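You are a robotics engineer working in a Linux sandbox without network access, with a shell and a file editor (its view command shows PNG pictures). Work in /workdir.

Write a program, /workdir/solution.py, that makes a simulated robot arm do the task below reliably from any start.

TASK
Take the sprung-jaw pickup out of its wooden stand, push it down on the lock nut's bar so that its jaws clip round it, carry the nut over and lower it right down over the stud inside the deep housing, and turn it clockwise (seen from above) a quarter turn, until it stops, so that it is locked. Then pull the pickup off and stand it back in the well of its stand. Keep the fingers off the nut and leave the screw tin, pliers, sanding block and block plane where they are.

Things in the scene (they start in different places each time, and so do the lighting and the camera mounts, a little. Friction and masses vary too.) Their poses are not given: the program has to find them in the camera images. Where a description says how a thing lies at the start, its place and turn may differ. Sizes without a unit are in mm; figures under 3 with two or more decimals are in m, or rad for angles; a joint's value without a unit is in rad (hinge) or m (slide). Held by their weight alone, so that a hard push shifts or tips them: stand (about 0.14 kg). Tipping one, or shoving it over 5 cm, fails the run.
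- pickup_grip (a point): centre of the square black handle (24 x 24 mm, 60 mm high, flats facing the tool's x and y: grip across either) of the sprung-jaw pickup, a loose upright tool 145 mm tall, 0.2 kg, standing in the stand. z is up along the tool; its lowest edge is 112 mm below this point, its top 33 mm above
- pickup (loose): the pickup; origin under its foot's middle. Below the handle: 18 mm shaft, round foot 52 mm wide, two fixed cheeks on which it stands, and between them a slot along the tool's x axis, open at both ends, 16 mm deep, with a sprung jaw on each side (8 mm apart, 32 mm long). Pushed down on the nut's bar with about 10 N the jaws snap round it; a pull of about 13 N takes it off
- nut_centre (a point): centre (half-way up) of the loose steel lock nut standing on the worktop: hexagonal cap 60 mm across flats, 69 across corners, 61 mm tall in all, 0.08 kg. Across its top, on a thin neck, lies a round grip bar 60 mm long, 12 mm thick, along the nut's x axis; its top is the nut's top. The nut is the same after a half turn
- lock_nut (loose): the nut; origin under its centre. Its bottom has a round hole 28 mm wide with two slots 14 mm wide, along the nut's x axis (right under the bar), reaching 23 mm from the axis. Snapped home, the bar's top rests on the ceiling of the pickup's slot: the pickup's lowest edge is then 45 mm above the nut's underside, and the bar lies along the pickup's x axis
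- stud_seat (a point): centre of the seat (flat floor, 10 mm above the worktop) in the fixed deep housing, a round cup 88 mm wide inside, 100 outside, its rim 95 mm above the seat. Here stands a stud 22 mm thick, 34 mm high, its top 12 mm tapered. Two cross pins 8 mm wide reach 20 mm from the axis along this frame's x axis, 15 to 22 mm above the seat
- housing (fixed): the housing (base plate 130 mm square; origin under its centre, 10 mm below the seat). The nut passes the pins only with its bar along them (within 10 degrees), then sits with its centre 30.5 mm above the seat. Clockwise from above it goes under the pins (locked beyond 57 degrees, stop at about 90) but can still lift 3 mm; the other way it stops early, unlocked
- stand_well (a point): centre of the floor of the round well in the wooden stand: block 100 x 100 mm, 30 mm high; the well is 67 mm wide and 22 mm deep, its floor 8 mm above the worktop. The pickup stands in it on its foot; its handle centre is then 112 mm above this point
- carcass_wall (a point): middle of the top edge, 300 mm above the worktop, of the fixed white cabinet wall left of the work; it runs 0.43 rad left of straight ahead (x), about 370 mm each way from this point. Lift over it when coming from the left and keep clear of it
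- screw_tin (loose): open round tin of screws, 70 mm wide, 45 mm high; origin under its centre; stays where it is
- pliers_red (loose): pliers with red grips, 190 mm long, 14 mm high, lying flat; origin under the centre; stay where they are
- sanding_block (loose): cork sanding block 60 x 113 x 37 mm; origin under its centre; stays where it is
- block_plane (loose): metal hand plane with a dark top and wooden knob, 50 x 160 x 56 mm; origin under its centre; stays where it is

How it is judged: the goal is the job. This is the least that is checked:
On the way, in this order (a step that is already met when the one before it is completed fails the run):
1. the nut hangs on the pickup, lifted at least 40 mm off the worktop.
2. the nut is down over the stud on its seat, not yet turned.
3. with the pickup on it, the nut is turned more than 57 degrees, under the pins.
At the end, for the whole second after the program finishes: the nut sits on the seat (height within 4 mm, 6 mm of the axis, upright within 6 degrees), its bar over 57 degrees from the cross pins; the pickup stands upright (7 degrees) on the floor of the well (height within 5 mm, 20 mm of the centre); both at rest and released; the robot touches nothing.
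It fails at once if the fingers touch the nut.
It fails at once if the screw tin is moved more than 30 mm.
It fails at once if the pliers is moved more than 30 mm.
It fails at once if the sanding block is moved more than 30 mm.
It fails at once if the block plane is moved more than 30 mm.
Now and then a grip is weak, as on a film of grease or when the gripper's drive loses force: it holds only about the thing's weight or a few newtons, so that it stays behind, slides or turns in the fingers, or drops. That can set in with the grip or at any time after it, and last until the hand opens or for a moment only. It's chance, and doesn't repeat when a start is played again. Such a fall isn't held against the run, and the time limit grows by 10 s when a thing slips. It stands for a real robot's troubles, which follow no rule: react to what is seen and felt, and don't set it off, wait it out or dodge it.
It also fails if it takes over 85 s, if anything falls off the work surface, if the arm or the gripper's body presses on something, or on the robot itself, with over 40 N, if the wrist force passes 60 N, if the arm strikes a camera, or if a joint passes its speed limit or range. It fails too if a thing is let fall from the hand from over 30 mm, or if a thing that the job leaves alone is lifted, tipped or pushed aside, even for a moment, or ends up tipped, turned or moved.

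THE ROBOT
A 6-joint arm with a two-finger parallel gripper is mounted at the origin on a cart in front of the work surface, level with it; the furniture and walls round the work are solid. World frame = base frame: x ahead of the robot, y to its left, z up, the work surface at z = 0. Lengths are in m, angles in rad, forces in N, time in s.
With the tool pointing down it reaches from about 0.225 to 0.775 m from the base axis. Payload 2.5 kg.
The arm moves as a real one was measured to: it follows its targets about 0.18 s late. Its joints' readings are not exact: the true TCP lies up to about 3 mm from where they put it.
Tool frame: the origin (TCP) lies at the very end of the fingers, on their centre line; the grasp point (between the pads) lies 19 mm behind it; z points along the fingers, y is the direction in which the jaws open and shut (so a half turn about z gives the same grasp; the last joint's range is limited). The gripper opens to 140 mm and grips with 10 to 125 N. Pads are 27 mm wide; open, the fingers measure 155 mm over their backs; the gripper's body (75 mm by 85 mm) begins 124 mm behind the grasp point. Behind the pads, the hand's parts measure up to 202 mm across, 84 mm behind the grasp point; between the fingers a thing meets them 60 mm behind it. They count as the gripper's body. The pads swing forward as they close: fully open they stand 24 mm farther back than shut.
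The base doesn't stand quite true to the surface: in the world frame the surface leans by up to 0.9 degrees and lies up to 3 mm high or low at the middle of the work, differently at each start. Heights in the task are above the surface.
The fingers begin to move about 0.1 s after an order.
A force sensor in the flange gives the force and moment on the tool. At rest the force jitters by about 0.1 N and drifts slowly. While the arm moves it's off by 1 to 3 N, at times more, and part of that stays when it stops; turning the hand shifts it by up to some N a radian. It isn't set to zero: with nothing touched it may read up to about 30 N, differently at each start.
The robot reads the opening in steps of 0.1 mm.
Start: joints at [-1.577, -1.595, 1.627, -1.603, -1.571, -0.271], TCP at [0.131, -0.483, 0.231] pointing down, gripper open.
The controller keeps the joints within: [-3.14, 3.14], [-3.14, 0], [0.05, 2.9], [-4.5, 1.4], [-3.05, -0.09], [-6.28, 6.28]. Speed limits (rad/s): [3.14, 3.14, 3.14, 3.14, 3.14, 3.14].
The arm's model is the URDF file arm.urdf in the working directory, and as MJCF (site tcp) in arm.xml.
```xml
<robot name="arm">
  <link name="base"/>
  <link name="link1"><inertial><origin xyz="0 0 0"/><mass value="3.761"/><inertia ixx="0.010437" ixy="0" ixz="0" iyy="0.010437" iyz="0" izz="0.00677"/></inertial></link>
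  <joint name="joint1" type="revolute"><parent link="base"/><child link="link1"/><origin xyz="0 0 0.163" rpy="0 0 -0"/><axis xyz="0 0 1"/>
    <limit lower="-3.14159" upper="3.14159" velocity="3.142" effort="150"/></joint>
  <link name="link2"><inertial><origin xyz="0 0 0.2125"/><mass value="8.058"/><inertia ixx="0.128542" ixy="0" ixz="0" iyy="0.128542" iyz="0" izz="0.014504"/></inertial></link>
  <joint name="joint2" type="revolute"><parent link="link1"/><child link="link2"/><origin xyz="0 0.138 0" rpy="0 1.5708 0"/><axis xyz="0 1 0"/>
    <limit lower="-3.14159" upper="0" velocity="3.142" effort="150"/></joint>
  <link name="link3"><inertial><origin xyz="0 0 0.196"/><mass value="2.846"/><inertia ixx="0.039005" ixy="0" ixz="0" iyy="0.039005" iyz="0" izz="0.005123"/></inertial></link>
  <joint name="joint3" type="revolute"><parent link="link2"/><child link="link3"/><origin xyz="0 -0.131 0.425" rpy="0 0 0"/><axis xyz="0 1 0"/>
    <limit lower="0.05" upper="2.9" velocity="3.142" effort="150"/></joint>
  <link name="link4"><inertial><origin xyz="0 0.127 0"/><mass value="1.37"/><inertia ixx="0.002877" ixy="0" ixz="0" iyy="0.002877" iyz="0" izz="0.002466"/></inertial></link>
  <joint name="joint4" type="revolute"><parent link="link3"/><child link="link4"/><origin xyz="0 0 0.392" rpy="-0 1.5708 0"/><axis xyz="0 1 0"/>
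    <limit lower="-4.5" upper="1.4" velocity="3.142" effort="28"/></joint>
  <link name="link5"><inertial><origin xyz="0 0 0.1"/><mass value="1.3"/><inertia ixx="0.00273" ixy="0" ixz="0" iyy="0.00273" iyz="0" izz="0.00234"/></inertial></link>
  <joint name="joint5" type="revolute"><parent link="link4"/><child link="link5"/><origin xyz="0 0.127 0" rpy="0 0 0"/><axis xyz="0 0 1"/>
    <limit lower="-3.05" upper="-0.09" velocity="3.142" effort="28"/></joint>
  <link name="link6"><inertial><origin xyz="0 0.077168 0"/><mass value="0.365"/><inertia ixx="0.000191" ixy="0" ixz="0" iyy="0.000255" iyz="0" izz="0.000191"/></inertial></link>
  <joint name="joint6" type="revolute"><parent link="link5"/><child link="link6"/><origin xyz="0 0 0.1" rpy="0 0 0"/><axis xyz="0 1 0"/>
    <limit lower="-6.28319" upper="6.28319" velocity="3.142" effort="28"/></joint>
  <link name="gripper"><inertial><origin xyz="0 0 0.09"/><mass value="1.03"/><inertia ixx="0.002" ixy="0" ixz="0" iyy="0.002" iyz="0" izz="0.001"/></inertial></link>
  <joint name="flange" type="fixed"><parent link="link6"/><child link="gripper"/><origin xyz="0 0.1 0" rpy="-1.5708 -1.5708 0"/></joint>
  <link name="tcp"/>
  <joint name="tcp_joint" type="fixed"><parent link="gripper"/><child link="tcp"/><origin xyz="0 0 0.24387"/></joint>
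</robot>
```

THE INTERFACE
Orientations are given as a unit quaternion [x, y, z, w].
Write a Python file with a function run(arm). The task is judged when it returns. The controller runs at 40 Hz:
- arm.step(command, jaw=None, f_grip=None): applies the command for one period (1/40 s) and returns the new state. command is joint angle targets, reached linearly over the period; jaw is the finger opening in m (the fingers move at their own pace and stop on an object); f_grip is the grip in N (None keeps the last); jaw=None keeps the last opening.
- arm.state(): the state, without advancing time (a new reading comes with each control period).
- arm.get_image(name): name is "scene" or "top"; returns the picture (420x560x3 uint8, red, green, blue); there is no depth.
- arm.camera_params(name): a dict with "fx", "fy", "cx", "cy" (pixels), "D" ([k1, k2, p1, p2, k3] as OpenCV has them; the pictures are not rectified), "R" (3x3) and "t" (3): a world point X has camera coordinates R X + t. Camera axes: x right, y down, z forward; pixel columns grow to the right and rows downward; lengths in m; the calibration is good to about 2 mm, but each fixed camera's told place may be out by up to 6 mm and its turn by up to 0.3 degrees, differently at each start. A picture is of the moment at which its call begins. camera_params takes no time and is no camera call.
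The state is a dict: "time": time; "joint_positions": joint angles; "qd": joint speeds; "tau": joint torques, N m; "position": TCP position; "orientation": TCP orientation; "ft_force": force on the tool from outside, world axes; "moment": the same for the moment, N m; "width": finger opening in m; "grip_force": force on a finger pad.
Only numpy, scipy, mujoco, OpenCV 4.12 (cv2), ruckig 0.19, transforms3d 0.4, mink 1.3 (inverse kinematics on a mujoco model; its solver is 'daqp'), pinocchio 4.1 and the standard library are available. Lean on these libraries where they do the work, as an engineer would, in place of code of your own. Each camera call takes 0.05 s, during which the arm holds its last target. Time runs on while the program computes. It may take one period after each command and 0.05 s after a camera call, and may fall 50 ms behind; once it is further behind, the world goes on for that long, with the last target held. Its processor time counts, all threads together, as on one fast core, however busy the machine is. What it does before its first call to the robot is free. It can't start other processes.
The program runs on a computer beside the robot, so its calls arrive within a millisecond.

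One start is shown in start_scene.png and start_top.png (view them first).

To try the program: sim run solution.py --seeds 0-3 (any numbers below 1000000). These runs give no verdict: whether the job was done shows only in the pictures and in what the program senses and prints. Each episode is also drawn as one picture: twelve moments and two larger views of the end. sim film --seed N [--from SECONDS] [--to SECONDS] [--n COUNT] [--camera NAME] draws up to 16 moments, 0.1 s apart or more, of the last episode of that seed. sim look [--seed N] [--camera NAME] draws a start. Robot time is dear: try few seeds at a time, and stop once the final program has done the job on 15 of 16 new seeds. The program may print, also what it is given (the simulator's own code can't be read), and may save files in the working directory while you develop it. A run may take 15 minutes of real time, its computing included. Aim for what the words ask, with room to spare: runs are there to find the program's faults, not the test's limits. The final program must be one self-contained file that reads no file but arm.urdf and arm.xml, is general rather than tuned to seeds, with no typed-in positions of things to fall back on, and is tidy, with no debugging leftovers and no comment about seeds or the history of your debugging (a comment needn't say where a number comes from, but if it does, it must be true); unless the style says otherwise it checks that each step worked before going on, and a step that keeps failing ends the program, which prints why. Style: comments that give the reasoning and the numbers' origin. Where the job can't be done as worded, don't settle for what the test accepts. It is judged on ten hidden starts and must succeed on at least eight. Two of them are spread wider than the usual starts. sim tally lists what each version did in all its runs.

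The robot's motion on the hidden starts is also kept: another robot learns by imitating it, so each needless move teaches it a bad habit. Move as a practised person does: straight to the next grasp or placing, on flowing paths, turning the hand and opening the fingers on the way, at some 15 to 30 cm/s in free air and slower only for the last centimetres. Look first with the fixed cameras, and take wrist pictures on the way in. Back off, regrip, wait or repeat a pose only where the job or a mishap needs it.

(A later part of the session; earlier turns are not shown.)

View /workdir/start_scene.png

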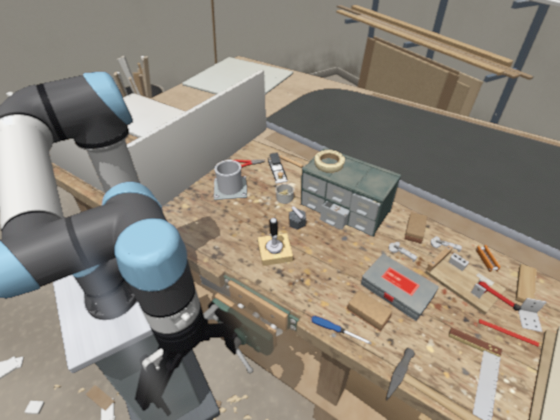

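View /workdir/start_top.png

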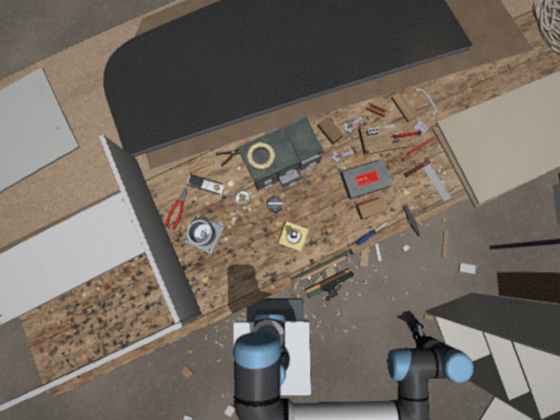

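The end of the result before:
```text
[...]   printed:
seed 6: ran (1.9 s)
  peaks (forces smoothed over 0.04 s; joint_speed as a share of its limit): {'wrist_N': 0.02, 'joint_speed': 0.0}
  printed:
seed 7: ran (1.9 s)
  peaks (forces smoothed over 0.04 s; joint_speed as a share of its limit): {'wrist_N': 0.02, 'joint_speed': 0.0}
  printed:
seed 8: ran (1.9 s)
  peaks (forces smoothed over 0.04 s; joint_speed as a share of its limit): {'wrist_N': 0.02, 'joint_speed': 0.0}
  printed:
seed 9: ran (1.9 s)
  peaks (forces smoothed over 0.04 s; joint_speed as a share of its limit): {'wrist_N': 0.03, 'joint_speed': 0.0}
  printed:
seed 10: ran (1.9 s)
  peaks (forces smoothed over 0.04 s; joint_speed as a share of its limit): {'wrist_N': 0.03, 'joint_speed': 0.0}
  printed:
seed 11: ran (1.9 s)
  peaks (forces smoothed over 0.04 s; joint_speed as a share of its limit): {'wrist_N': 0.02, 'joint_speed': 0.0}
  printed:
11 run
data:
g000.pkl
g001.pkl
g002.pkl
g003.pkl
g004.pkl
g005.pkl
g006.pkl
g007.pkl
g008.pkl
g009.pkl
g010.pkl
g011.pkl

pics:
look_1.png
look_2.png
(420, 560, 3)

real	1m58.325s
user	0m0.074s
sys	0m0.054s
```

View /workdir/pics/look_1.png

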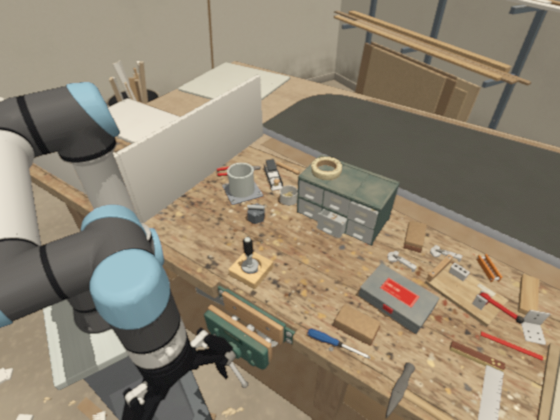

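```bash
cd /workdir; cat > dev/util.py <<'E'
import numpy as np, cv2, pickle
def load(k): return pickle.load(open(f'/workdir/data/g{k:03d}.pkl','rb'))
def proj(p,X):
    X=np.asarray(X,float); c=X@p['R'].T+p['t']; x=c[...,0]/c[...,2]; y=c[...,1]/c[...,2]
    r=x*x+y*y; k=p['D']; f=1+k[0]*r+k[1]*r*r
    return np.stack([p['fx']*x*f+p['cx'],p['fy']*y*f+p['cy']],-1)
def ortho(im,p,z,x0,x1,y0,y1,res):
    xs=np.arange(x1,x0,-res); ys=np.arange(y1,y0,-res)
    X,Y=np.meshgrid(xs,ys,indexing='ij')
    uv=proj(p,np.stack([X,Y,np.full_like(X,z)],-1)).astype(np.float32)
    return cv2.remap(im,uv[...,0],uv[...,1],cv2.INTER_CUBIC)
def save(n,im): cv2.imwrite(n,np.clip(im,0,255).astype(np.uint8)[...,::-1])
def grid(ims,c):
    ims=list(ims)
    while len(ims)%c: ims.append(ims[0]*0)
    return np.vstack([np.hstack(ims[i:i+c]) for i in range(0,len(ims),c)])
E
cd dev; python3 -c "
from util import *
ims=[]
for k in range(12):
    d=load(k); im=np.mean(d['top'],0).astype(np.float32)
    ims.append(ortho(im,d['top_p'],0.03,0.2,0.8,-0.3,0.45,0.0015))
    print(k,[np.round(-d[n]['R'].T@d[n]['t'],3) for n in('top_p','scene_p')],d['top_p']['fx'],d['top_p']['D'][0],d['scene_p']['fx'],d['scene_p']['D'][0],np.std(d['top'],0).mean(),np.std(d['scene'],0).mean())
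save('/tmp/a.png',grid(ims,3))
"
```

View /tmp/a.png

```text
0 [array([ 0.398, -0.061,  1.492]), array([ 0.125, -0.805,  0.927])] 344.050389182129 -0.06011752730974782 365.00140731751543 -0.0001308564014828372 2.223936523453105 0.4165867010290457
1 [array([ 0.415, -0.058,  1.487]), array([ 0.153, -0.779,  0.939])] 344.050389182129 -0.06011752730974782 365.00140731751543 -0.0001308564014828372 2.271473810159188 0.4333053061916453
2 [array([ 0.379, -0.083,  1.512]), array([ 0.118, -0.808,  0.93 ])] 344.050389182129 -0.06011752730974782 365.00140731751543 -0.0001308564014828372 2.2192040424015547 0.43942726666263854
3 [array([ 0.376, -0.074,  1.503]), array([ 0.116, -0.79 ,  0.932])] 344.050389182129 -0.06011752730974782 365.00140731751543 -0.0001308564014828372 2.2471862560576032 0.4481251092025502
4 [array([ 0.412, -0.057,  1.486]), array([ 0.145, -0.773,  0.964])] 344.050389182129 -0.06011752730974782 365.00140731751543 -0.0001308564014828372 2.2327435992074927 0.4336580373435627
5 [array([ 0.374, -0.08 ,  1.51 ]), array([ 0.132, -0.782,  0.922])] 344.050389182129 -0.06011752730974782 365.00140731751543 -0.0001308564014828372 2.281639576004403 0.44134128779921844
6 [array([ 0.398, -0.084,  1.516]), array([ 0.153, -0.772,  0.961])] 344.050389182129 -0.06011752730974782 365.00140731751543 -0.0001308564014828372 2.3672784401423526 0.4200047327989714
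7 [array([ 0.388, -0.069,  1.482]), array([ 0.105, -0.802,  0.917])] 344.050389182129 -0.06011752730974782 365.00140731751543 -0.0001308564014828372 2.38071317327355 0.4418662196541969
8 [array([ 0.38 , -0.053,  1.504]), array([ 0.115, -0.777,  0.954])] 344.050389182129 -0.06011752730974782 365.00140731751543 -0.0001308564014828372 2.2295281464295296 0.4168976287841381
9 [array([ 0.386, -0.058,  1.51 ]), array([ 0.131, -0.76 ,  0.939])] 344.050389182129 -0.06011752730974782 365.00140731751543 -0.0001308564014828372 2.2602002432693435 0.43289827438776723
10 [array([ 0.402, -0.073,  1.518]), array([ 0.121, -0.782,  0.932])] 344.050389182129 -0.06011752730974782 365.00140731751543 -0.0001308564014828372 2.1830790156158173 0.40643306950171065
11 [array([ 0.366, -0.055,  1.479]), array([ 0.107, -0.769,  0.95 ])] 344.050389182129 -0.06011752730974782 365.00140731751543 -0.0001308564014828372 2.2495048881814865 0.45901679934447437
```

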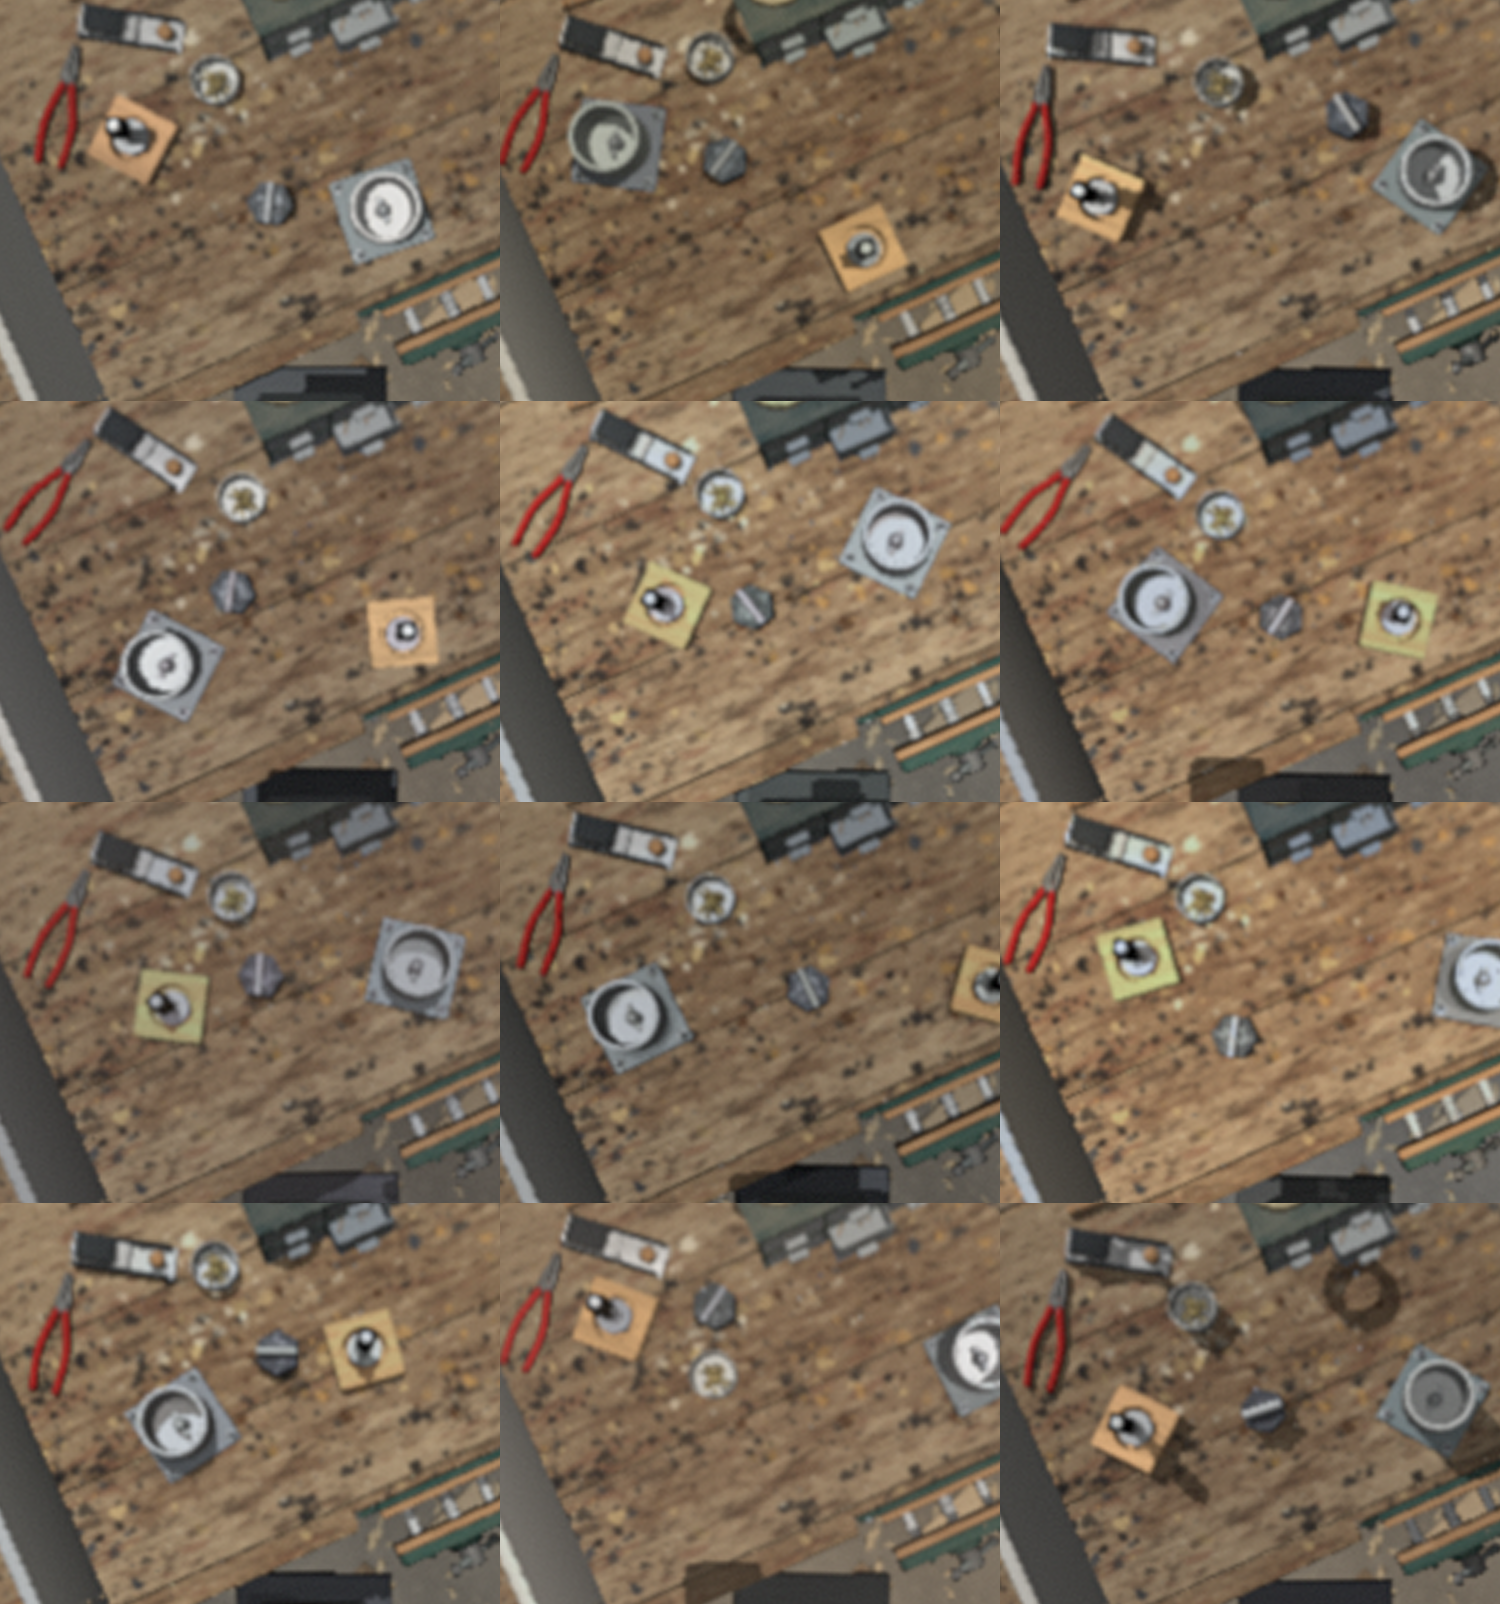

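```bash
cd /workdir/dev; cat > rough.py <<'E'
import numpy as np
# hand-read positions (pixels of the mosaic) for development only
px=dict(h=[(383,211),(617,145),(1430,177),(168,665),(895,543),(1165,606),(415,969),(637,1019),(1485,982),(181,1426),(980,1358),(1434,1399)],
 s=[(133,139),(864,248),(1101,198),(403,632),(667,605),(1399,619),(171,1006),(990,986),(1139,959),(364,1350),(615,1318),(1135,1430)],
 n=[(271,203),(725,161),(1348,116),(232,592),(753,607),(1281,617),(260,975),(808,988),(1234,1037),(277,1353),(715,1307),(1263,1411)])
def pos(o,k):
    u,v=px[o][k]; u-=500*(k%3); v-=401*(k//3)
    return np.array([0.8-v*0.0015,0.45-u*0.0015])
E
python3 -c "
from util import *; from rough import *
def crop(d,cam,X,r,s):
    im=np.mean(d[cam],0).astype(np.float32); u,v=proj(d[cam+'_p'],X)
    M=np.array([[1/s,0,u-r],[0,1/s,v-r]])
    return cv2.warpAffine(im,M,(2*r*s,2*r*s),flags=cv2.INTER_LANCZOS4|cv2.WARP_INVERSE_MAP)
D=[load(k) for k in range(12)]
save('/tmp/h.png',grid([crop(D[k],'top',[*pos('h',k),0.03],22,9) for k in range(12)],4))
save('/tmp/s.png',grid([crop(D[k],'top',[*pos('s',k),0.06],18,11) for k in range(12)],4))
save('/tmp/ss.png',grid([crop(D[k],'scene',[*pos('s',k),0.06],28,7) for k in range(12)],4))
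print(np.array([[*pos('h',k),*pos('s',k),*pos('n',k)] for k in range(12)]))
"
```

View /tmp/h.png

View /tmp/s.png

View /tmp/ss.png

```text
[[ 0.4835 -0.1245  0.5915  0.2505  0.4955  0.0435]
 [ 0.5825  0.2745  0.428  -0.096   0.5585  0.1125]
 [ 0.5345 -0.195   0.503   0.2985  0.626  -0.072 ]
 [ 0.404   0.198   0.4535 -0.1545  0.5135  0.102 ]
 [ 0.587  -0.1425  0.494   0.1995  0.491   0.0705]
 [ 0.4925  0.2025  0.473  -0.1485  0.476   0.0285]
 [ 0.5495 -0.1725  0.494   0.1935  0.5405  0.06  ]
 [ 0.4745  0.2445  0.524  -0.285   0.521  -0.012 ]
 [ 0.53   -0.2775  0.5645  0.2415  0.4475  0.099 ]
 [ 0.4655  0.1785  0.5795 -0.096   0.575   0.0345]
 [ 0.5675 -0.27    0.6275  0.2775  0.644   0.1275]
 [ 0.506  -0.201   0.4595  0.2475  0.488   0.0555]]
```

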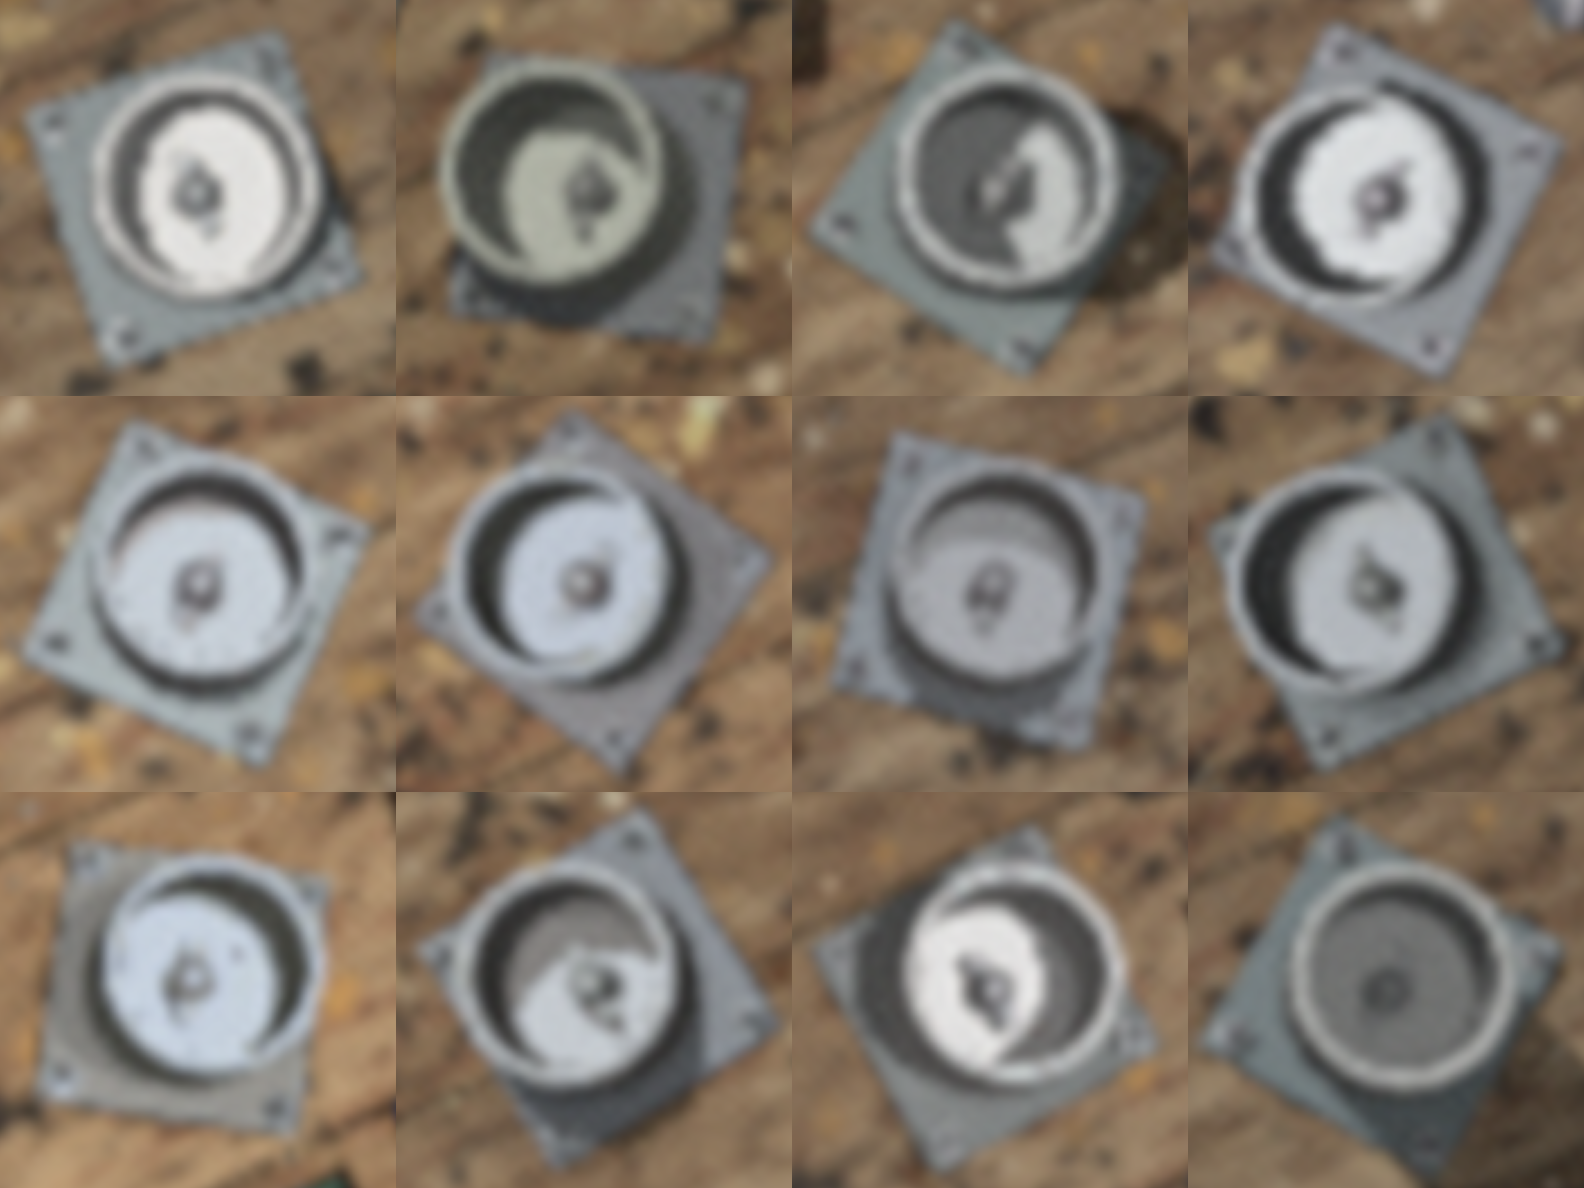

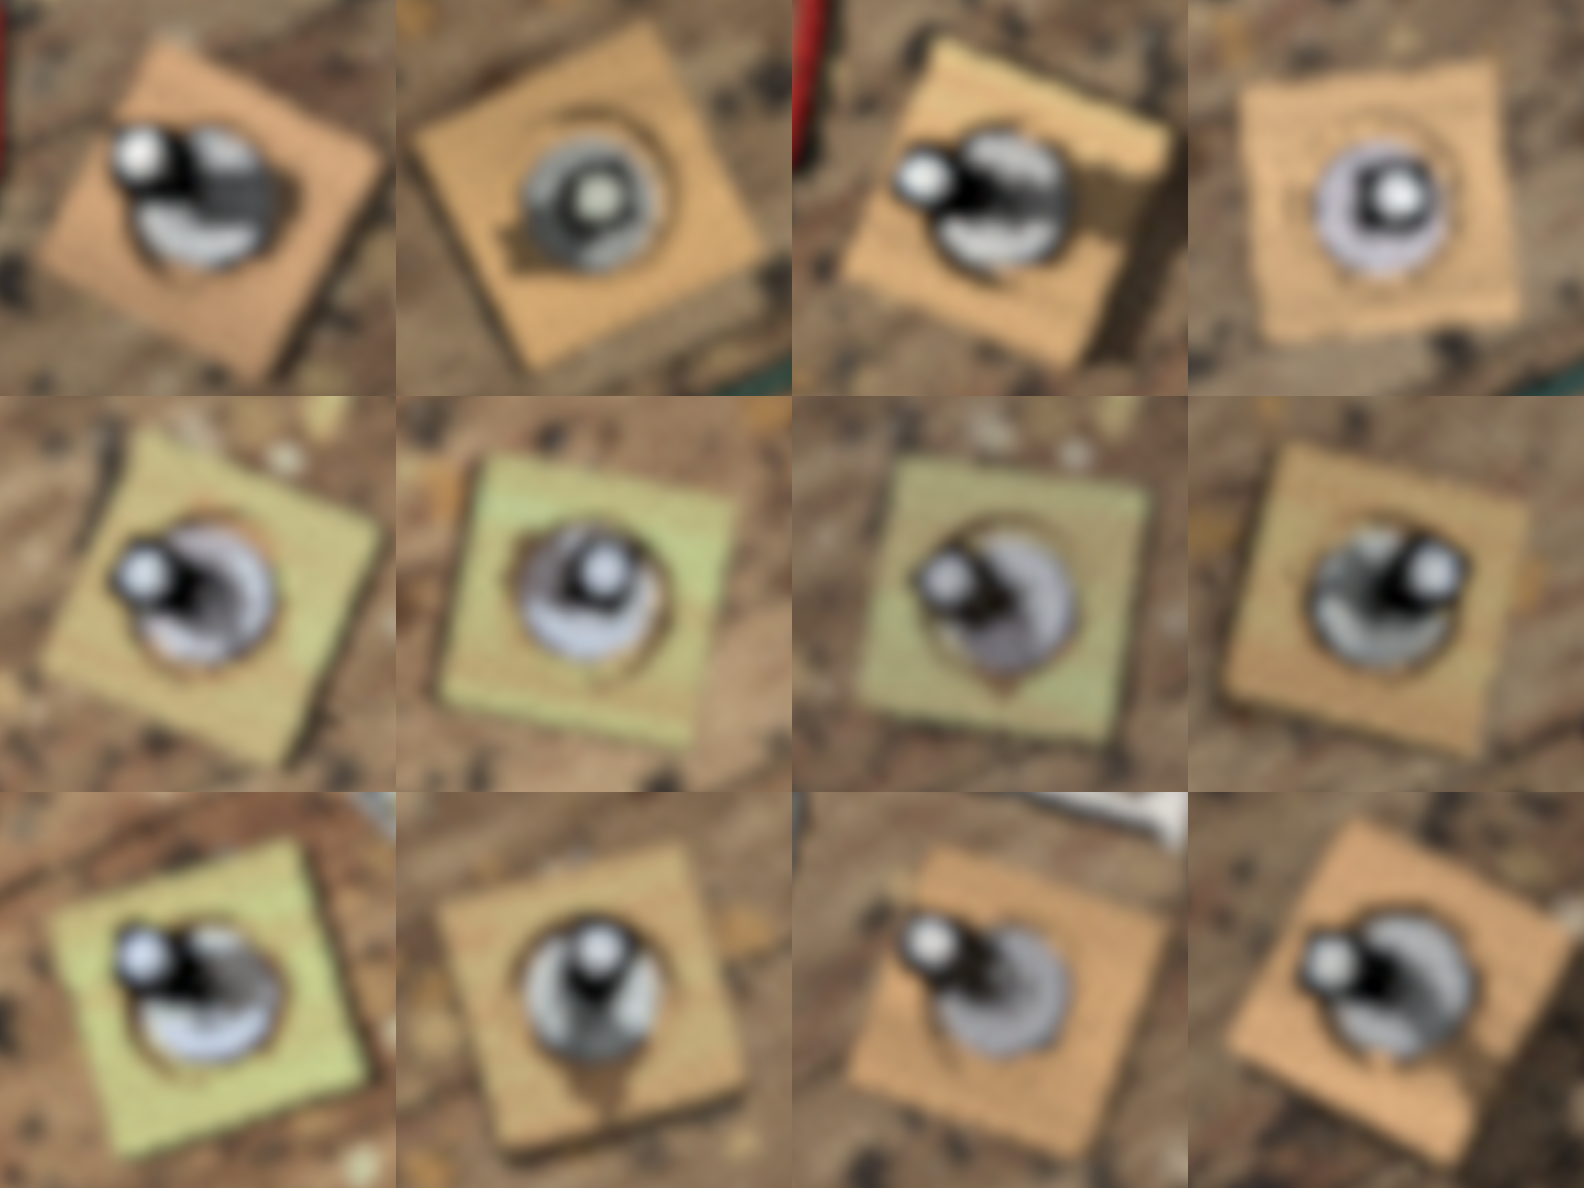

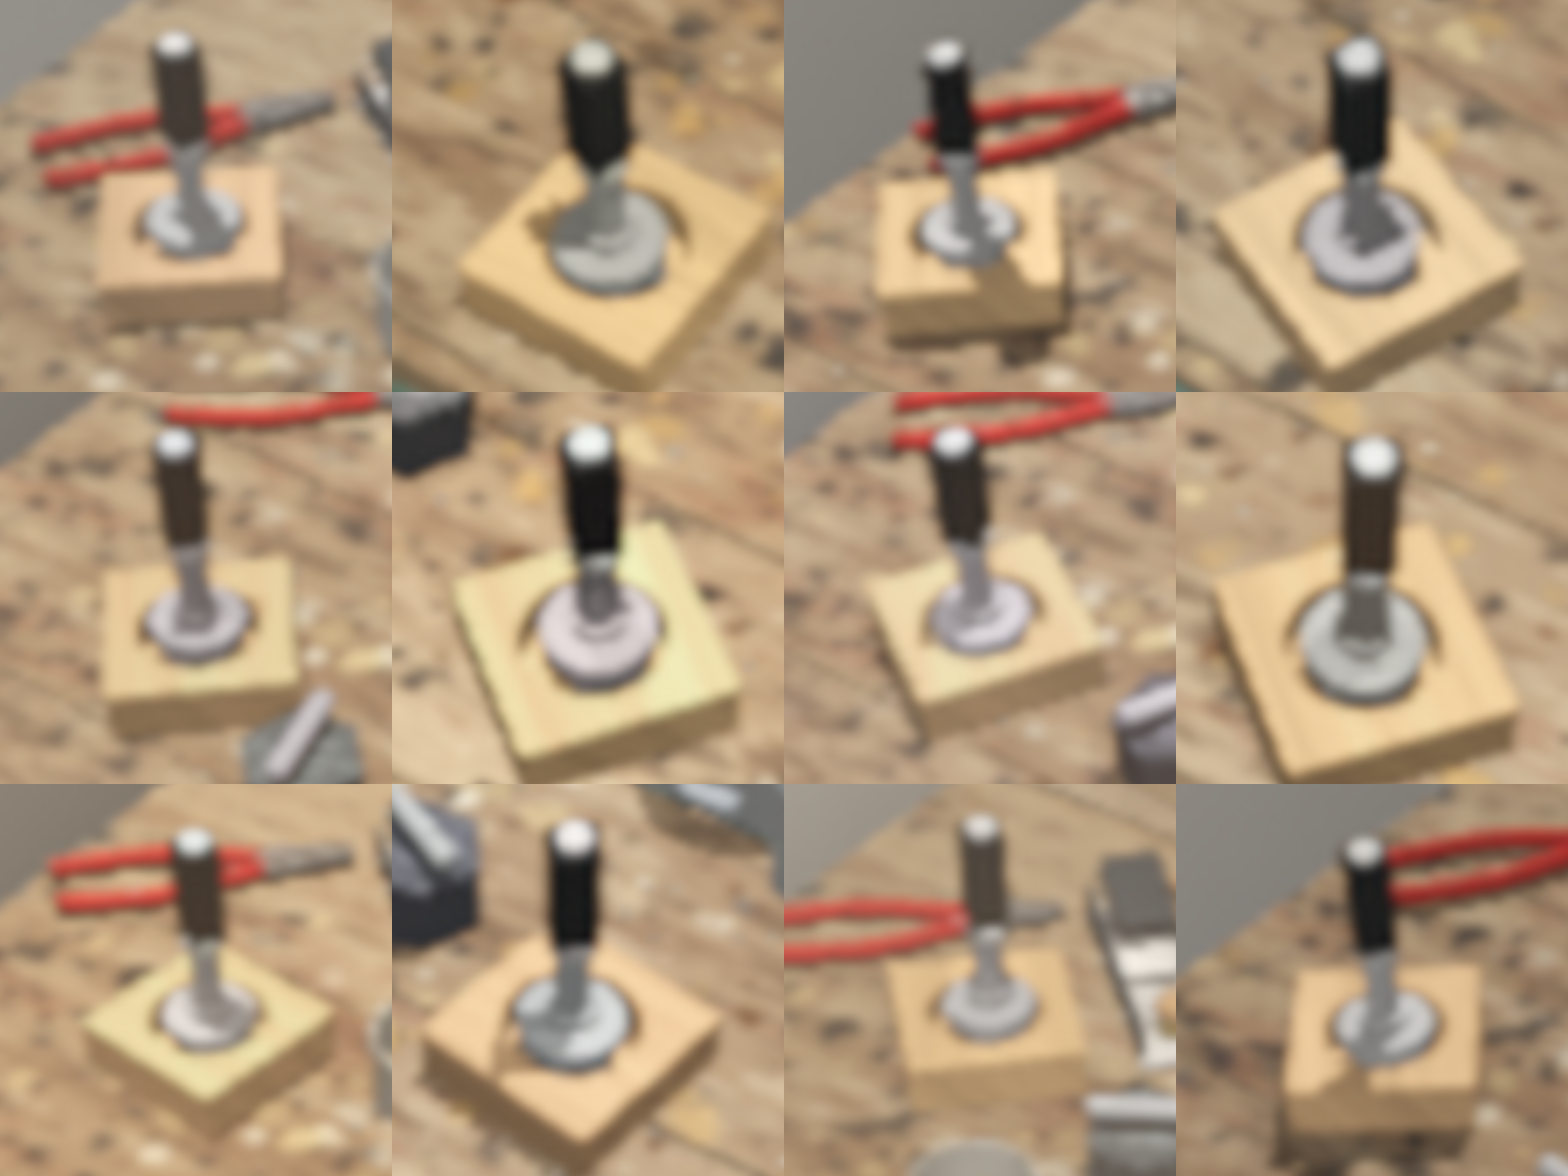

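```bash
cd /workdir/dev; python3 -c "
from util import *; from rough import *
def crop(d,cam,X,r,s):
    im=np.mean(d[cam],0).astype(np.float32); u,v=proj(d[cam+'_p'],X)
    M=np.array([[1/s,0,u-r],[0,1/s,v-r]])
    return cv2.warpAffine(im,M,(2*r*s,2*r*s),flags=cv2.INTER_LANCZOS4|cv2.WARP_INVERSE_MAP)
D=[load(k) for k in range(12)]
save('/tmp/n.png',grid([crop(D[k],c,[*pos('n',k),0.04],16,8) for k in range(12) for c in ('top','scene')],6))
save('/tmp/hs.png',grid([crop(D[k],'scene',[*pos('h',k),0.05],36,5) for k in range(12)],4))
"
```

View /tmp/n.png

View /tmp/hs.png

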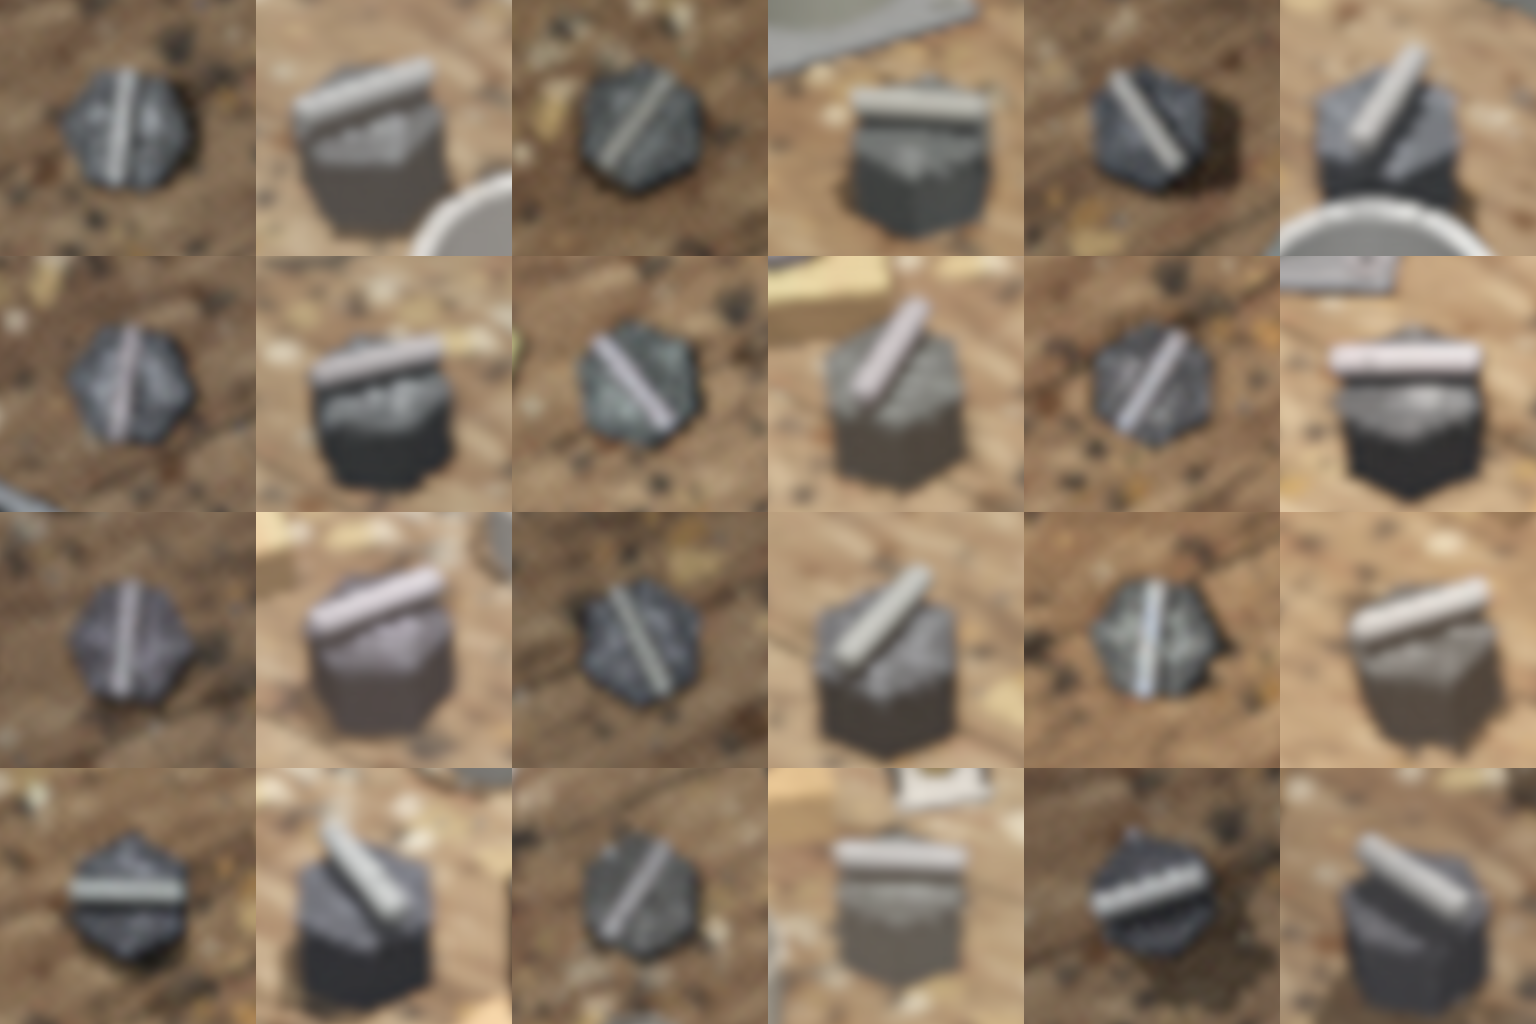

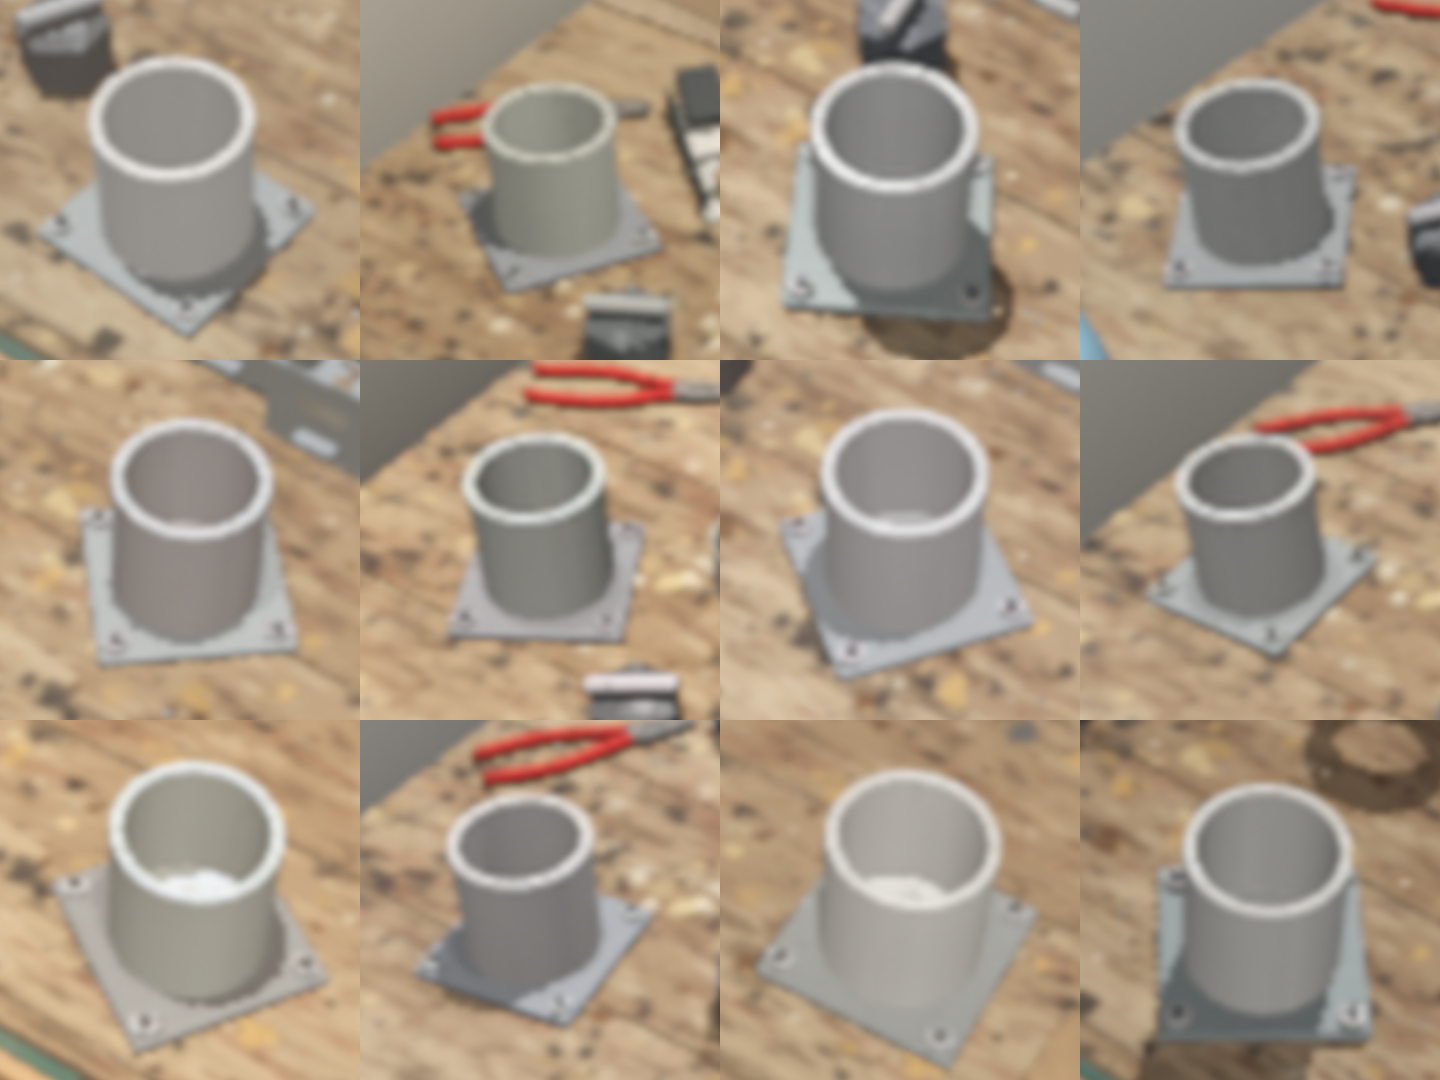

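```bash
cd /workdir/dev; cat > vis.py <<'E'
import numpy as np, cv2
from scipy.spatial.transform import Rotation
from scipy.optimize import least_squares
from scipy.ndimage import maximum_filter
cv2.setNumThreads(1)
UP=np.array([0,0,1.])
def rot_z(a):
    c,s=np.cos(a),np.sin(a); return np.array([[c,-s,0],[s,c,0],[0,0,1.]])
def wrap(a,period): return (a+period/2)%period-period/2

class Camera:
    def __init__(s,p):
        s.R,s.t=np.array(p['R']),np.array(p['t']); s.f=np.array([p['fx'],p['fy']]); s.c=np.array([p['cx'],p['cy']]); s.D=np.array(p['D'])
    @property
    def centre(s): return -s.R.T@s.t
    def project(s,X):
        c=X@s.R.T+s.t; p=c[...,:2]/c[...,2:]; r=(p*p).sum(-1,keepdims=True)
        k1,k2,p1,p2,k3=s.D
        return p*(1+r*(k1+r*(k2+r*k3)))*s.f+s.c

def ring(r,n,phase=0.):
    a=phase+2*np.pi*np.arange(n)/n; return r*np.c_[np.cos(a),np.sin(a)]
def square(w): return ring(w/2**.5,4,np.pi/4)
HEX=ring(0.0346,6,np.pi/6)

RES=0.004
GX,GY=np.meshgrid(np.arange(0.2,0.82,RES),np.arange(-0.55,0.55,RES),indexing='ij')
def plane(cam,img,z):
    uv=cam.project(np.dstack([GX,GY,np.full_like(GX,z)])).astype(np.float32)
    return cv2.remap(img,uv,None,cv2.INTER_LINEAR)
def edge_field(p):
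    gx=cv2.Sobel(p,-1,0,1,scale=1/8); gy=cv2.Sobel(p,-1,1,0,scale=1/8)
    xx,yy,xy=(gx*gx).sum(2),(gy*gy).sum(2),(gx*gy).sum(2)
    n=xx+yy+12.**2
    return (xx-yy)/n,2*xy/n
def outline_score(field,poly):
    h=int(np.abs(poly).max()/RES)+2
    K=np.zeros((2,2*h+1,2*h+1),np.float32); tot=0
    for a,b in zip(poly,np.roll(poly,-1,0)):
        L=np.linalg.norm(b-a); n=int(L/0.001)+1
        p=np.rint((a+(b-a)*((np.arange(n)+.5)/n)[:,None])/RES).astype(int)+h
        ang=2*np.arctan2(*(b-a)[::-1])
        np.add.at(K[0],tuple(p.T),-np.cos(ang)*L/n); np.add.at(K[1],tuple(p.T),-np.sin(ang)*L/n); tot+=L
    return (cv2.filter2D(field[0],-1,K[0])+cv2.filter2D(field[1],-1,K[1]))/tot
BAR=np.array([[.03,.005],[-.03,.005],[-.03,-.005],[.03,-.005]])
OUT=dict(housing=(np.pi/2,[(0.105,ring(0.05,24)),(0.105,ring(0.043,24)),(0.01,square(0.13))]),
 stand=(np.pi/2,[(0.03,square(0.1)),(0.03,ring(0.026,16))]),
 nut=(np.pi,[(0.042,HEX),(0.058,BAR)]))
def search(cams,imgs,name):
    period,outs=OUT[name]; yaws=np.arange(-period/2,period/2,np.radians(7.5))
    S={}
    for c in cams:
        F={z:edge_field(plane(cams[c],imgs[c],z)) for z in {z for z,_ in outs}}
        s=np.zeros((len(yaws),)+GX.shape,np.float32)
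        for z,poly in outs:
            if len(poly)>6: s+=outline_score(F[z],poly)
            else: s+=[outline_score(F[z],poly@rot_z(a)[:2,:2].T) for a in yaws]
        S[c]=s/len(outs)
    tot=S['top']+np.array([cv2.dilate(s,np.ones((9,9))) for s in S['scene']])
    return yaws,S,tot
E
cat > t1.py <<'E'
from util import load; from vis import *; import rough,time
for k in range(12):
    d=load(k); cams={c:Camera(d[c+'_p']) for c in('top','scene')}; imgs={c:np.mean(d[c][:3],0).astype(np.float32) for c in cams}
    for name in OUT:
        t=time.process_time(); yaws,S,tot=search(cams,imgs,name); t=time.process_time()-t
        m=tot.max(0); r=[]
        for _ in range(3):
            i,j=np.unravel_index(m.argmax(),m.shape); a=tot[:,i,j].argmax()
            r.append(f"({GX[i,j]:.3f},{GY[i,j]:.3f},{np.degrees(yaws[a]):.0f}) {S['top'][a,i,j]:.2f} {m[i,j]:.2f}"); 
            if _==0: e=np.hypot(*(rough.pos(name[0],k)-[GX[i,j],GY[i,j]]))
            m[np.hypot(GX-GX[i,j],GY-GY[i,j])<.03]=-1
        print(k,name[:3],f'{t:.2f} e={e:.3f}',' | '.join(r))
E
python3 t1.py
```

```text
0 hou 1.23 e=0.005 (0.488,-0.122,15) 0.65 1.27 | (0.460,-0.134,15) 0.23 0.80 | (0.464,-0.102,15) 0.18 0.76
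0 sta 0.99 e=0.001 (0.592,0.250,-30) 0.49 0.93 | (0.496,-0.134,-23) 0.42 0.65 | (0.604,0.278,-30) 0.19 0.63
0 nut 4.89 e=0.003 (0.496,0.046,-7) 0.51 1.02 | (0.592,0.246,75) 0.37 0.84 | (0.744,-0.406,-75) 0.36 0.78
1 hou 1.45 e=0.002 (0.584,0.274,-8) 0.66 1.25 | (0.572,0.246,-8) 0.19 0.72 | (0.604,0.250,-8) 0.06 0.65
1 sta 1.25 e=0.002 (0.428,-0.094,22) 0.60 1.13 | (0.588,0.290,-23) 0.47 0.66 | (0.724,0.270,15) 0.29 0.62
1 nut 4.04 e=0.002 (0.560,0.114,-37) 0.50 1.06 | (0.736,-0.398,-75) 0.32 0.74 | (0.812,-0.102,-67) 0.26 0.72
2 hou 1.20 e=0.007 (0.536,-0.202,-38) 0.65 1.32 | (0.516,-0.178,-38) 0.20 0.86 | (0.548,-0.174,-30) 0.22 0.83
2 sta 1.41 e=0.004 (0.504,0.302,-23) 0.56 0.97 | (0.544,-0.214,-30) 0.39 0.60 | (0.728,0.282,22) 0.31 0.59
2 nut 4.13 e=0.003 (0.628,-0.070,30) 0.57 1.07 | (0.548,0.378,-15) 0.35 0.79 | (0.748,-0.406,-75) 0.35 0.79
3 hou 1.14 e=0.004 (0.404,0.202,-30) 0.72 1.40 | (0.392,0.174,-23) 0.37 1.03 | (0.424,0.178,-23) 0.23 0.80
3 sta 0.99 e=0.002 (0.452,-0.154,7) 0.70 1.29 | (0.392,0.190,-30) 0.53 0.74 | (0.644,0.090,-38) 0.44 0.70
3 nut 3.40 e=0.003 (0.516,0.102,-7) 0.44 0.94 | (0.744,-0.414,-75) 0.36 0.79 | (0.360,-0.314,-67) 0.27 0.74
4 hou 1.13 e=0.001 (0.588,-0.142,-30) 0.67 1.35 | (0.608,-0.118,-23) 0.23 0.81 | (0.576,-0.114,-15) 0.20 0.67
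4 sta 1.00 e=0.002 (0.492,0.198,-23) 0.56 1.04 | (0.584,-0.154,-30) 0.49 0.75 | (0.752,0.278,15) 0.29 0.65
4 nut 3.75 e=0.004 (0.492,0.074,38) 0.56 1.10 | (0.736,-0.406,-75) 0.38 0.81 | (0.480,0.218,75) 0.31 0.72
5 hou 1.22 e=0.005 (0.496,0.206,-38) 0.68 1.35 | (0.476,0.182,-38) 0.28 0.94 | (0.520,0.186,-30) 0.21 0.76
5 sta 1.35 e=0.003 (0.472,-0.146,-15) 0.57 1.07 | (0.500,0.218,-23) 0.44 0.72 | (0.748,0.274,7) 0.30 0.64
5 nut 3.81 e=0.002 (0.476,0.026,-30) 0.54 1.13 | (0.736,-0.406,-75) 0.33 0.77 | (0.792,-0.086,-67) 0.24 0.68
6 hou 1.26 e=0.003 (0.552,-0.174,-15) 0.65 1.33 | (0.564,-0.146,-15) 0.18 0.81 | (0.532,-0.150,-8) 0.20 0.71
6 sta 1.00 e=0.002 (0.496,0.194,-8) 0.51 1.04 | (0.540,-0.182,-15) 0.45 0.74 | (0.500,0.226,-8) 0.19 0.70
6 nut 3.61 e=0.002 (0.540,0.062,-7) 0.47 1.00 | (0.476,0.210,53) 0.39 0.77 | (0.744,-0.410,-75) 0.31 0.74
7 hou 1.23 e=0.003 (0.472,0.246,22) 0.65 1.24 | (0.496,0.226,7) 0.23 0.69 | (0.496,0.266,15) 0.14 0.66
7 sta 1.10 e=0.006 (0.528,-0.290,-15) 0.49 1.14 | (0.504,-0.270,-15) 0.06 0.71 | (0.644,0.142,7) 0.41 0.69
7 nut 4.02 e=0.002 (0.520,-0.014,23) 0.46 1.03 | (0.744,-0.406,-75) 0.34 0.78 | (0.364,-0.310,-67) 0.25 0.74
8 hou 1.14 e=0.008 (0.532,-0.270,-15) 0.66 1.32 | (0.560,-0.282,-15) 0.13 0.73 | (0.556,-0.250,-8) 0.16 0.68
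8 sta 1.00 e=0.004 (0.568,0.242,15) 0.57 1.06 | (0.536,-0.286,-15) 0.46 0.72 | (0.648,0.154,15) 0.44 0.66
8 nut 3.83 e=0.005 (0.452,0.098,-7) 0.53 1.10 | (0.740,-0.406,-75) 0.35 0.77 | (0.568,0.242,83) 0.34 0.75
9 hou 1.31 e=0.002 (0.464,0.178,37) 0.70 1.34 | (0.436,0.162,30) 0.35 0.91 | (0.440,0.198,37) 0.07 0.68
9 sta 1.15 e=0.005 (0.584,-0.098,15) 0.55 1.08 | (0.696,0.134,-8) 0.41 0.66 | (0.464,0.162,37) 0.46 0.66
9 nut 3.42 e=0.001 (0.576,0.034,-90) 0.55 1.11 | (0.748,-0.406,-75) 0.34 0.77 | (0.544,-0.470,-60) 0.38 0.75
10 hou 1.12 e=0.001 (0.568,-0.270,30) 0.68 1.29 | (0.556,-0.242,37) 0.36 0.70 | (0.596,-0.258,30) 0.11 0.57
10 sta 1.05 e=0.001 (0.628,0.278,-23) 0.52 0.98 | (0.640,0.306,-23) 0.28 0.73 | (0.576,-0.274,-38) 0.54 0.72
10 nut 3.83 e=0.004 (0.648,0.126,-37) 0.48 0.94 | (0.740,-0.402,-75) 0.34 0.73 | (0.740,0.218,75) 0.34 0.71
11 hou 1.04 e=0.002 (0.508,-0.202,-30) 0.70 1.38 | (0.488,-0.226,-30) 0.15 0.79 | (0.480,-0.190,-23) 0.19 0.64
11 sta 0.91 e=0.005 (0.464,0.246,-30) 0.57 1.02 | (0.668,-0.098,37) 0.30 0.79 | (0.636,-0.114,37) 0.10 0.64
11 nut 3.43 e=0.003 (0.488,0.058,-75) 0.49 0.96 | (0.744,-0.406,-75) 0.34 0.76 | (0.464,0.250,68) 0.31 0.73
```

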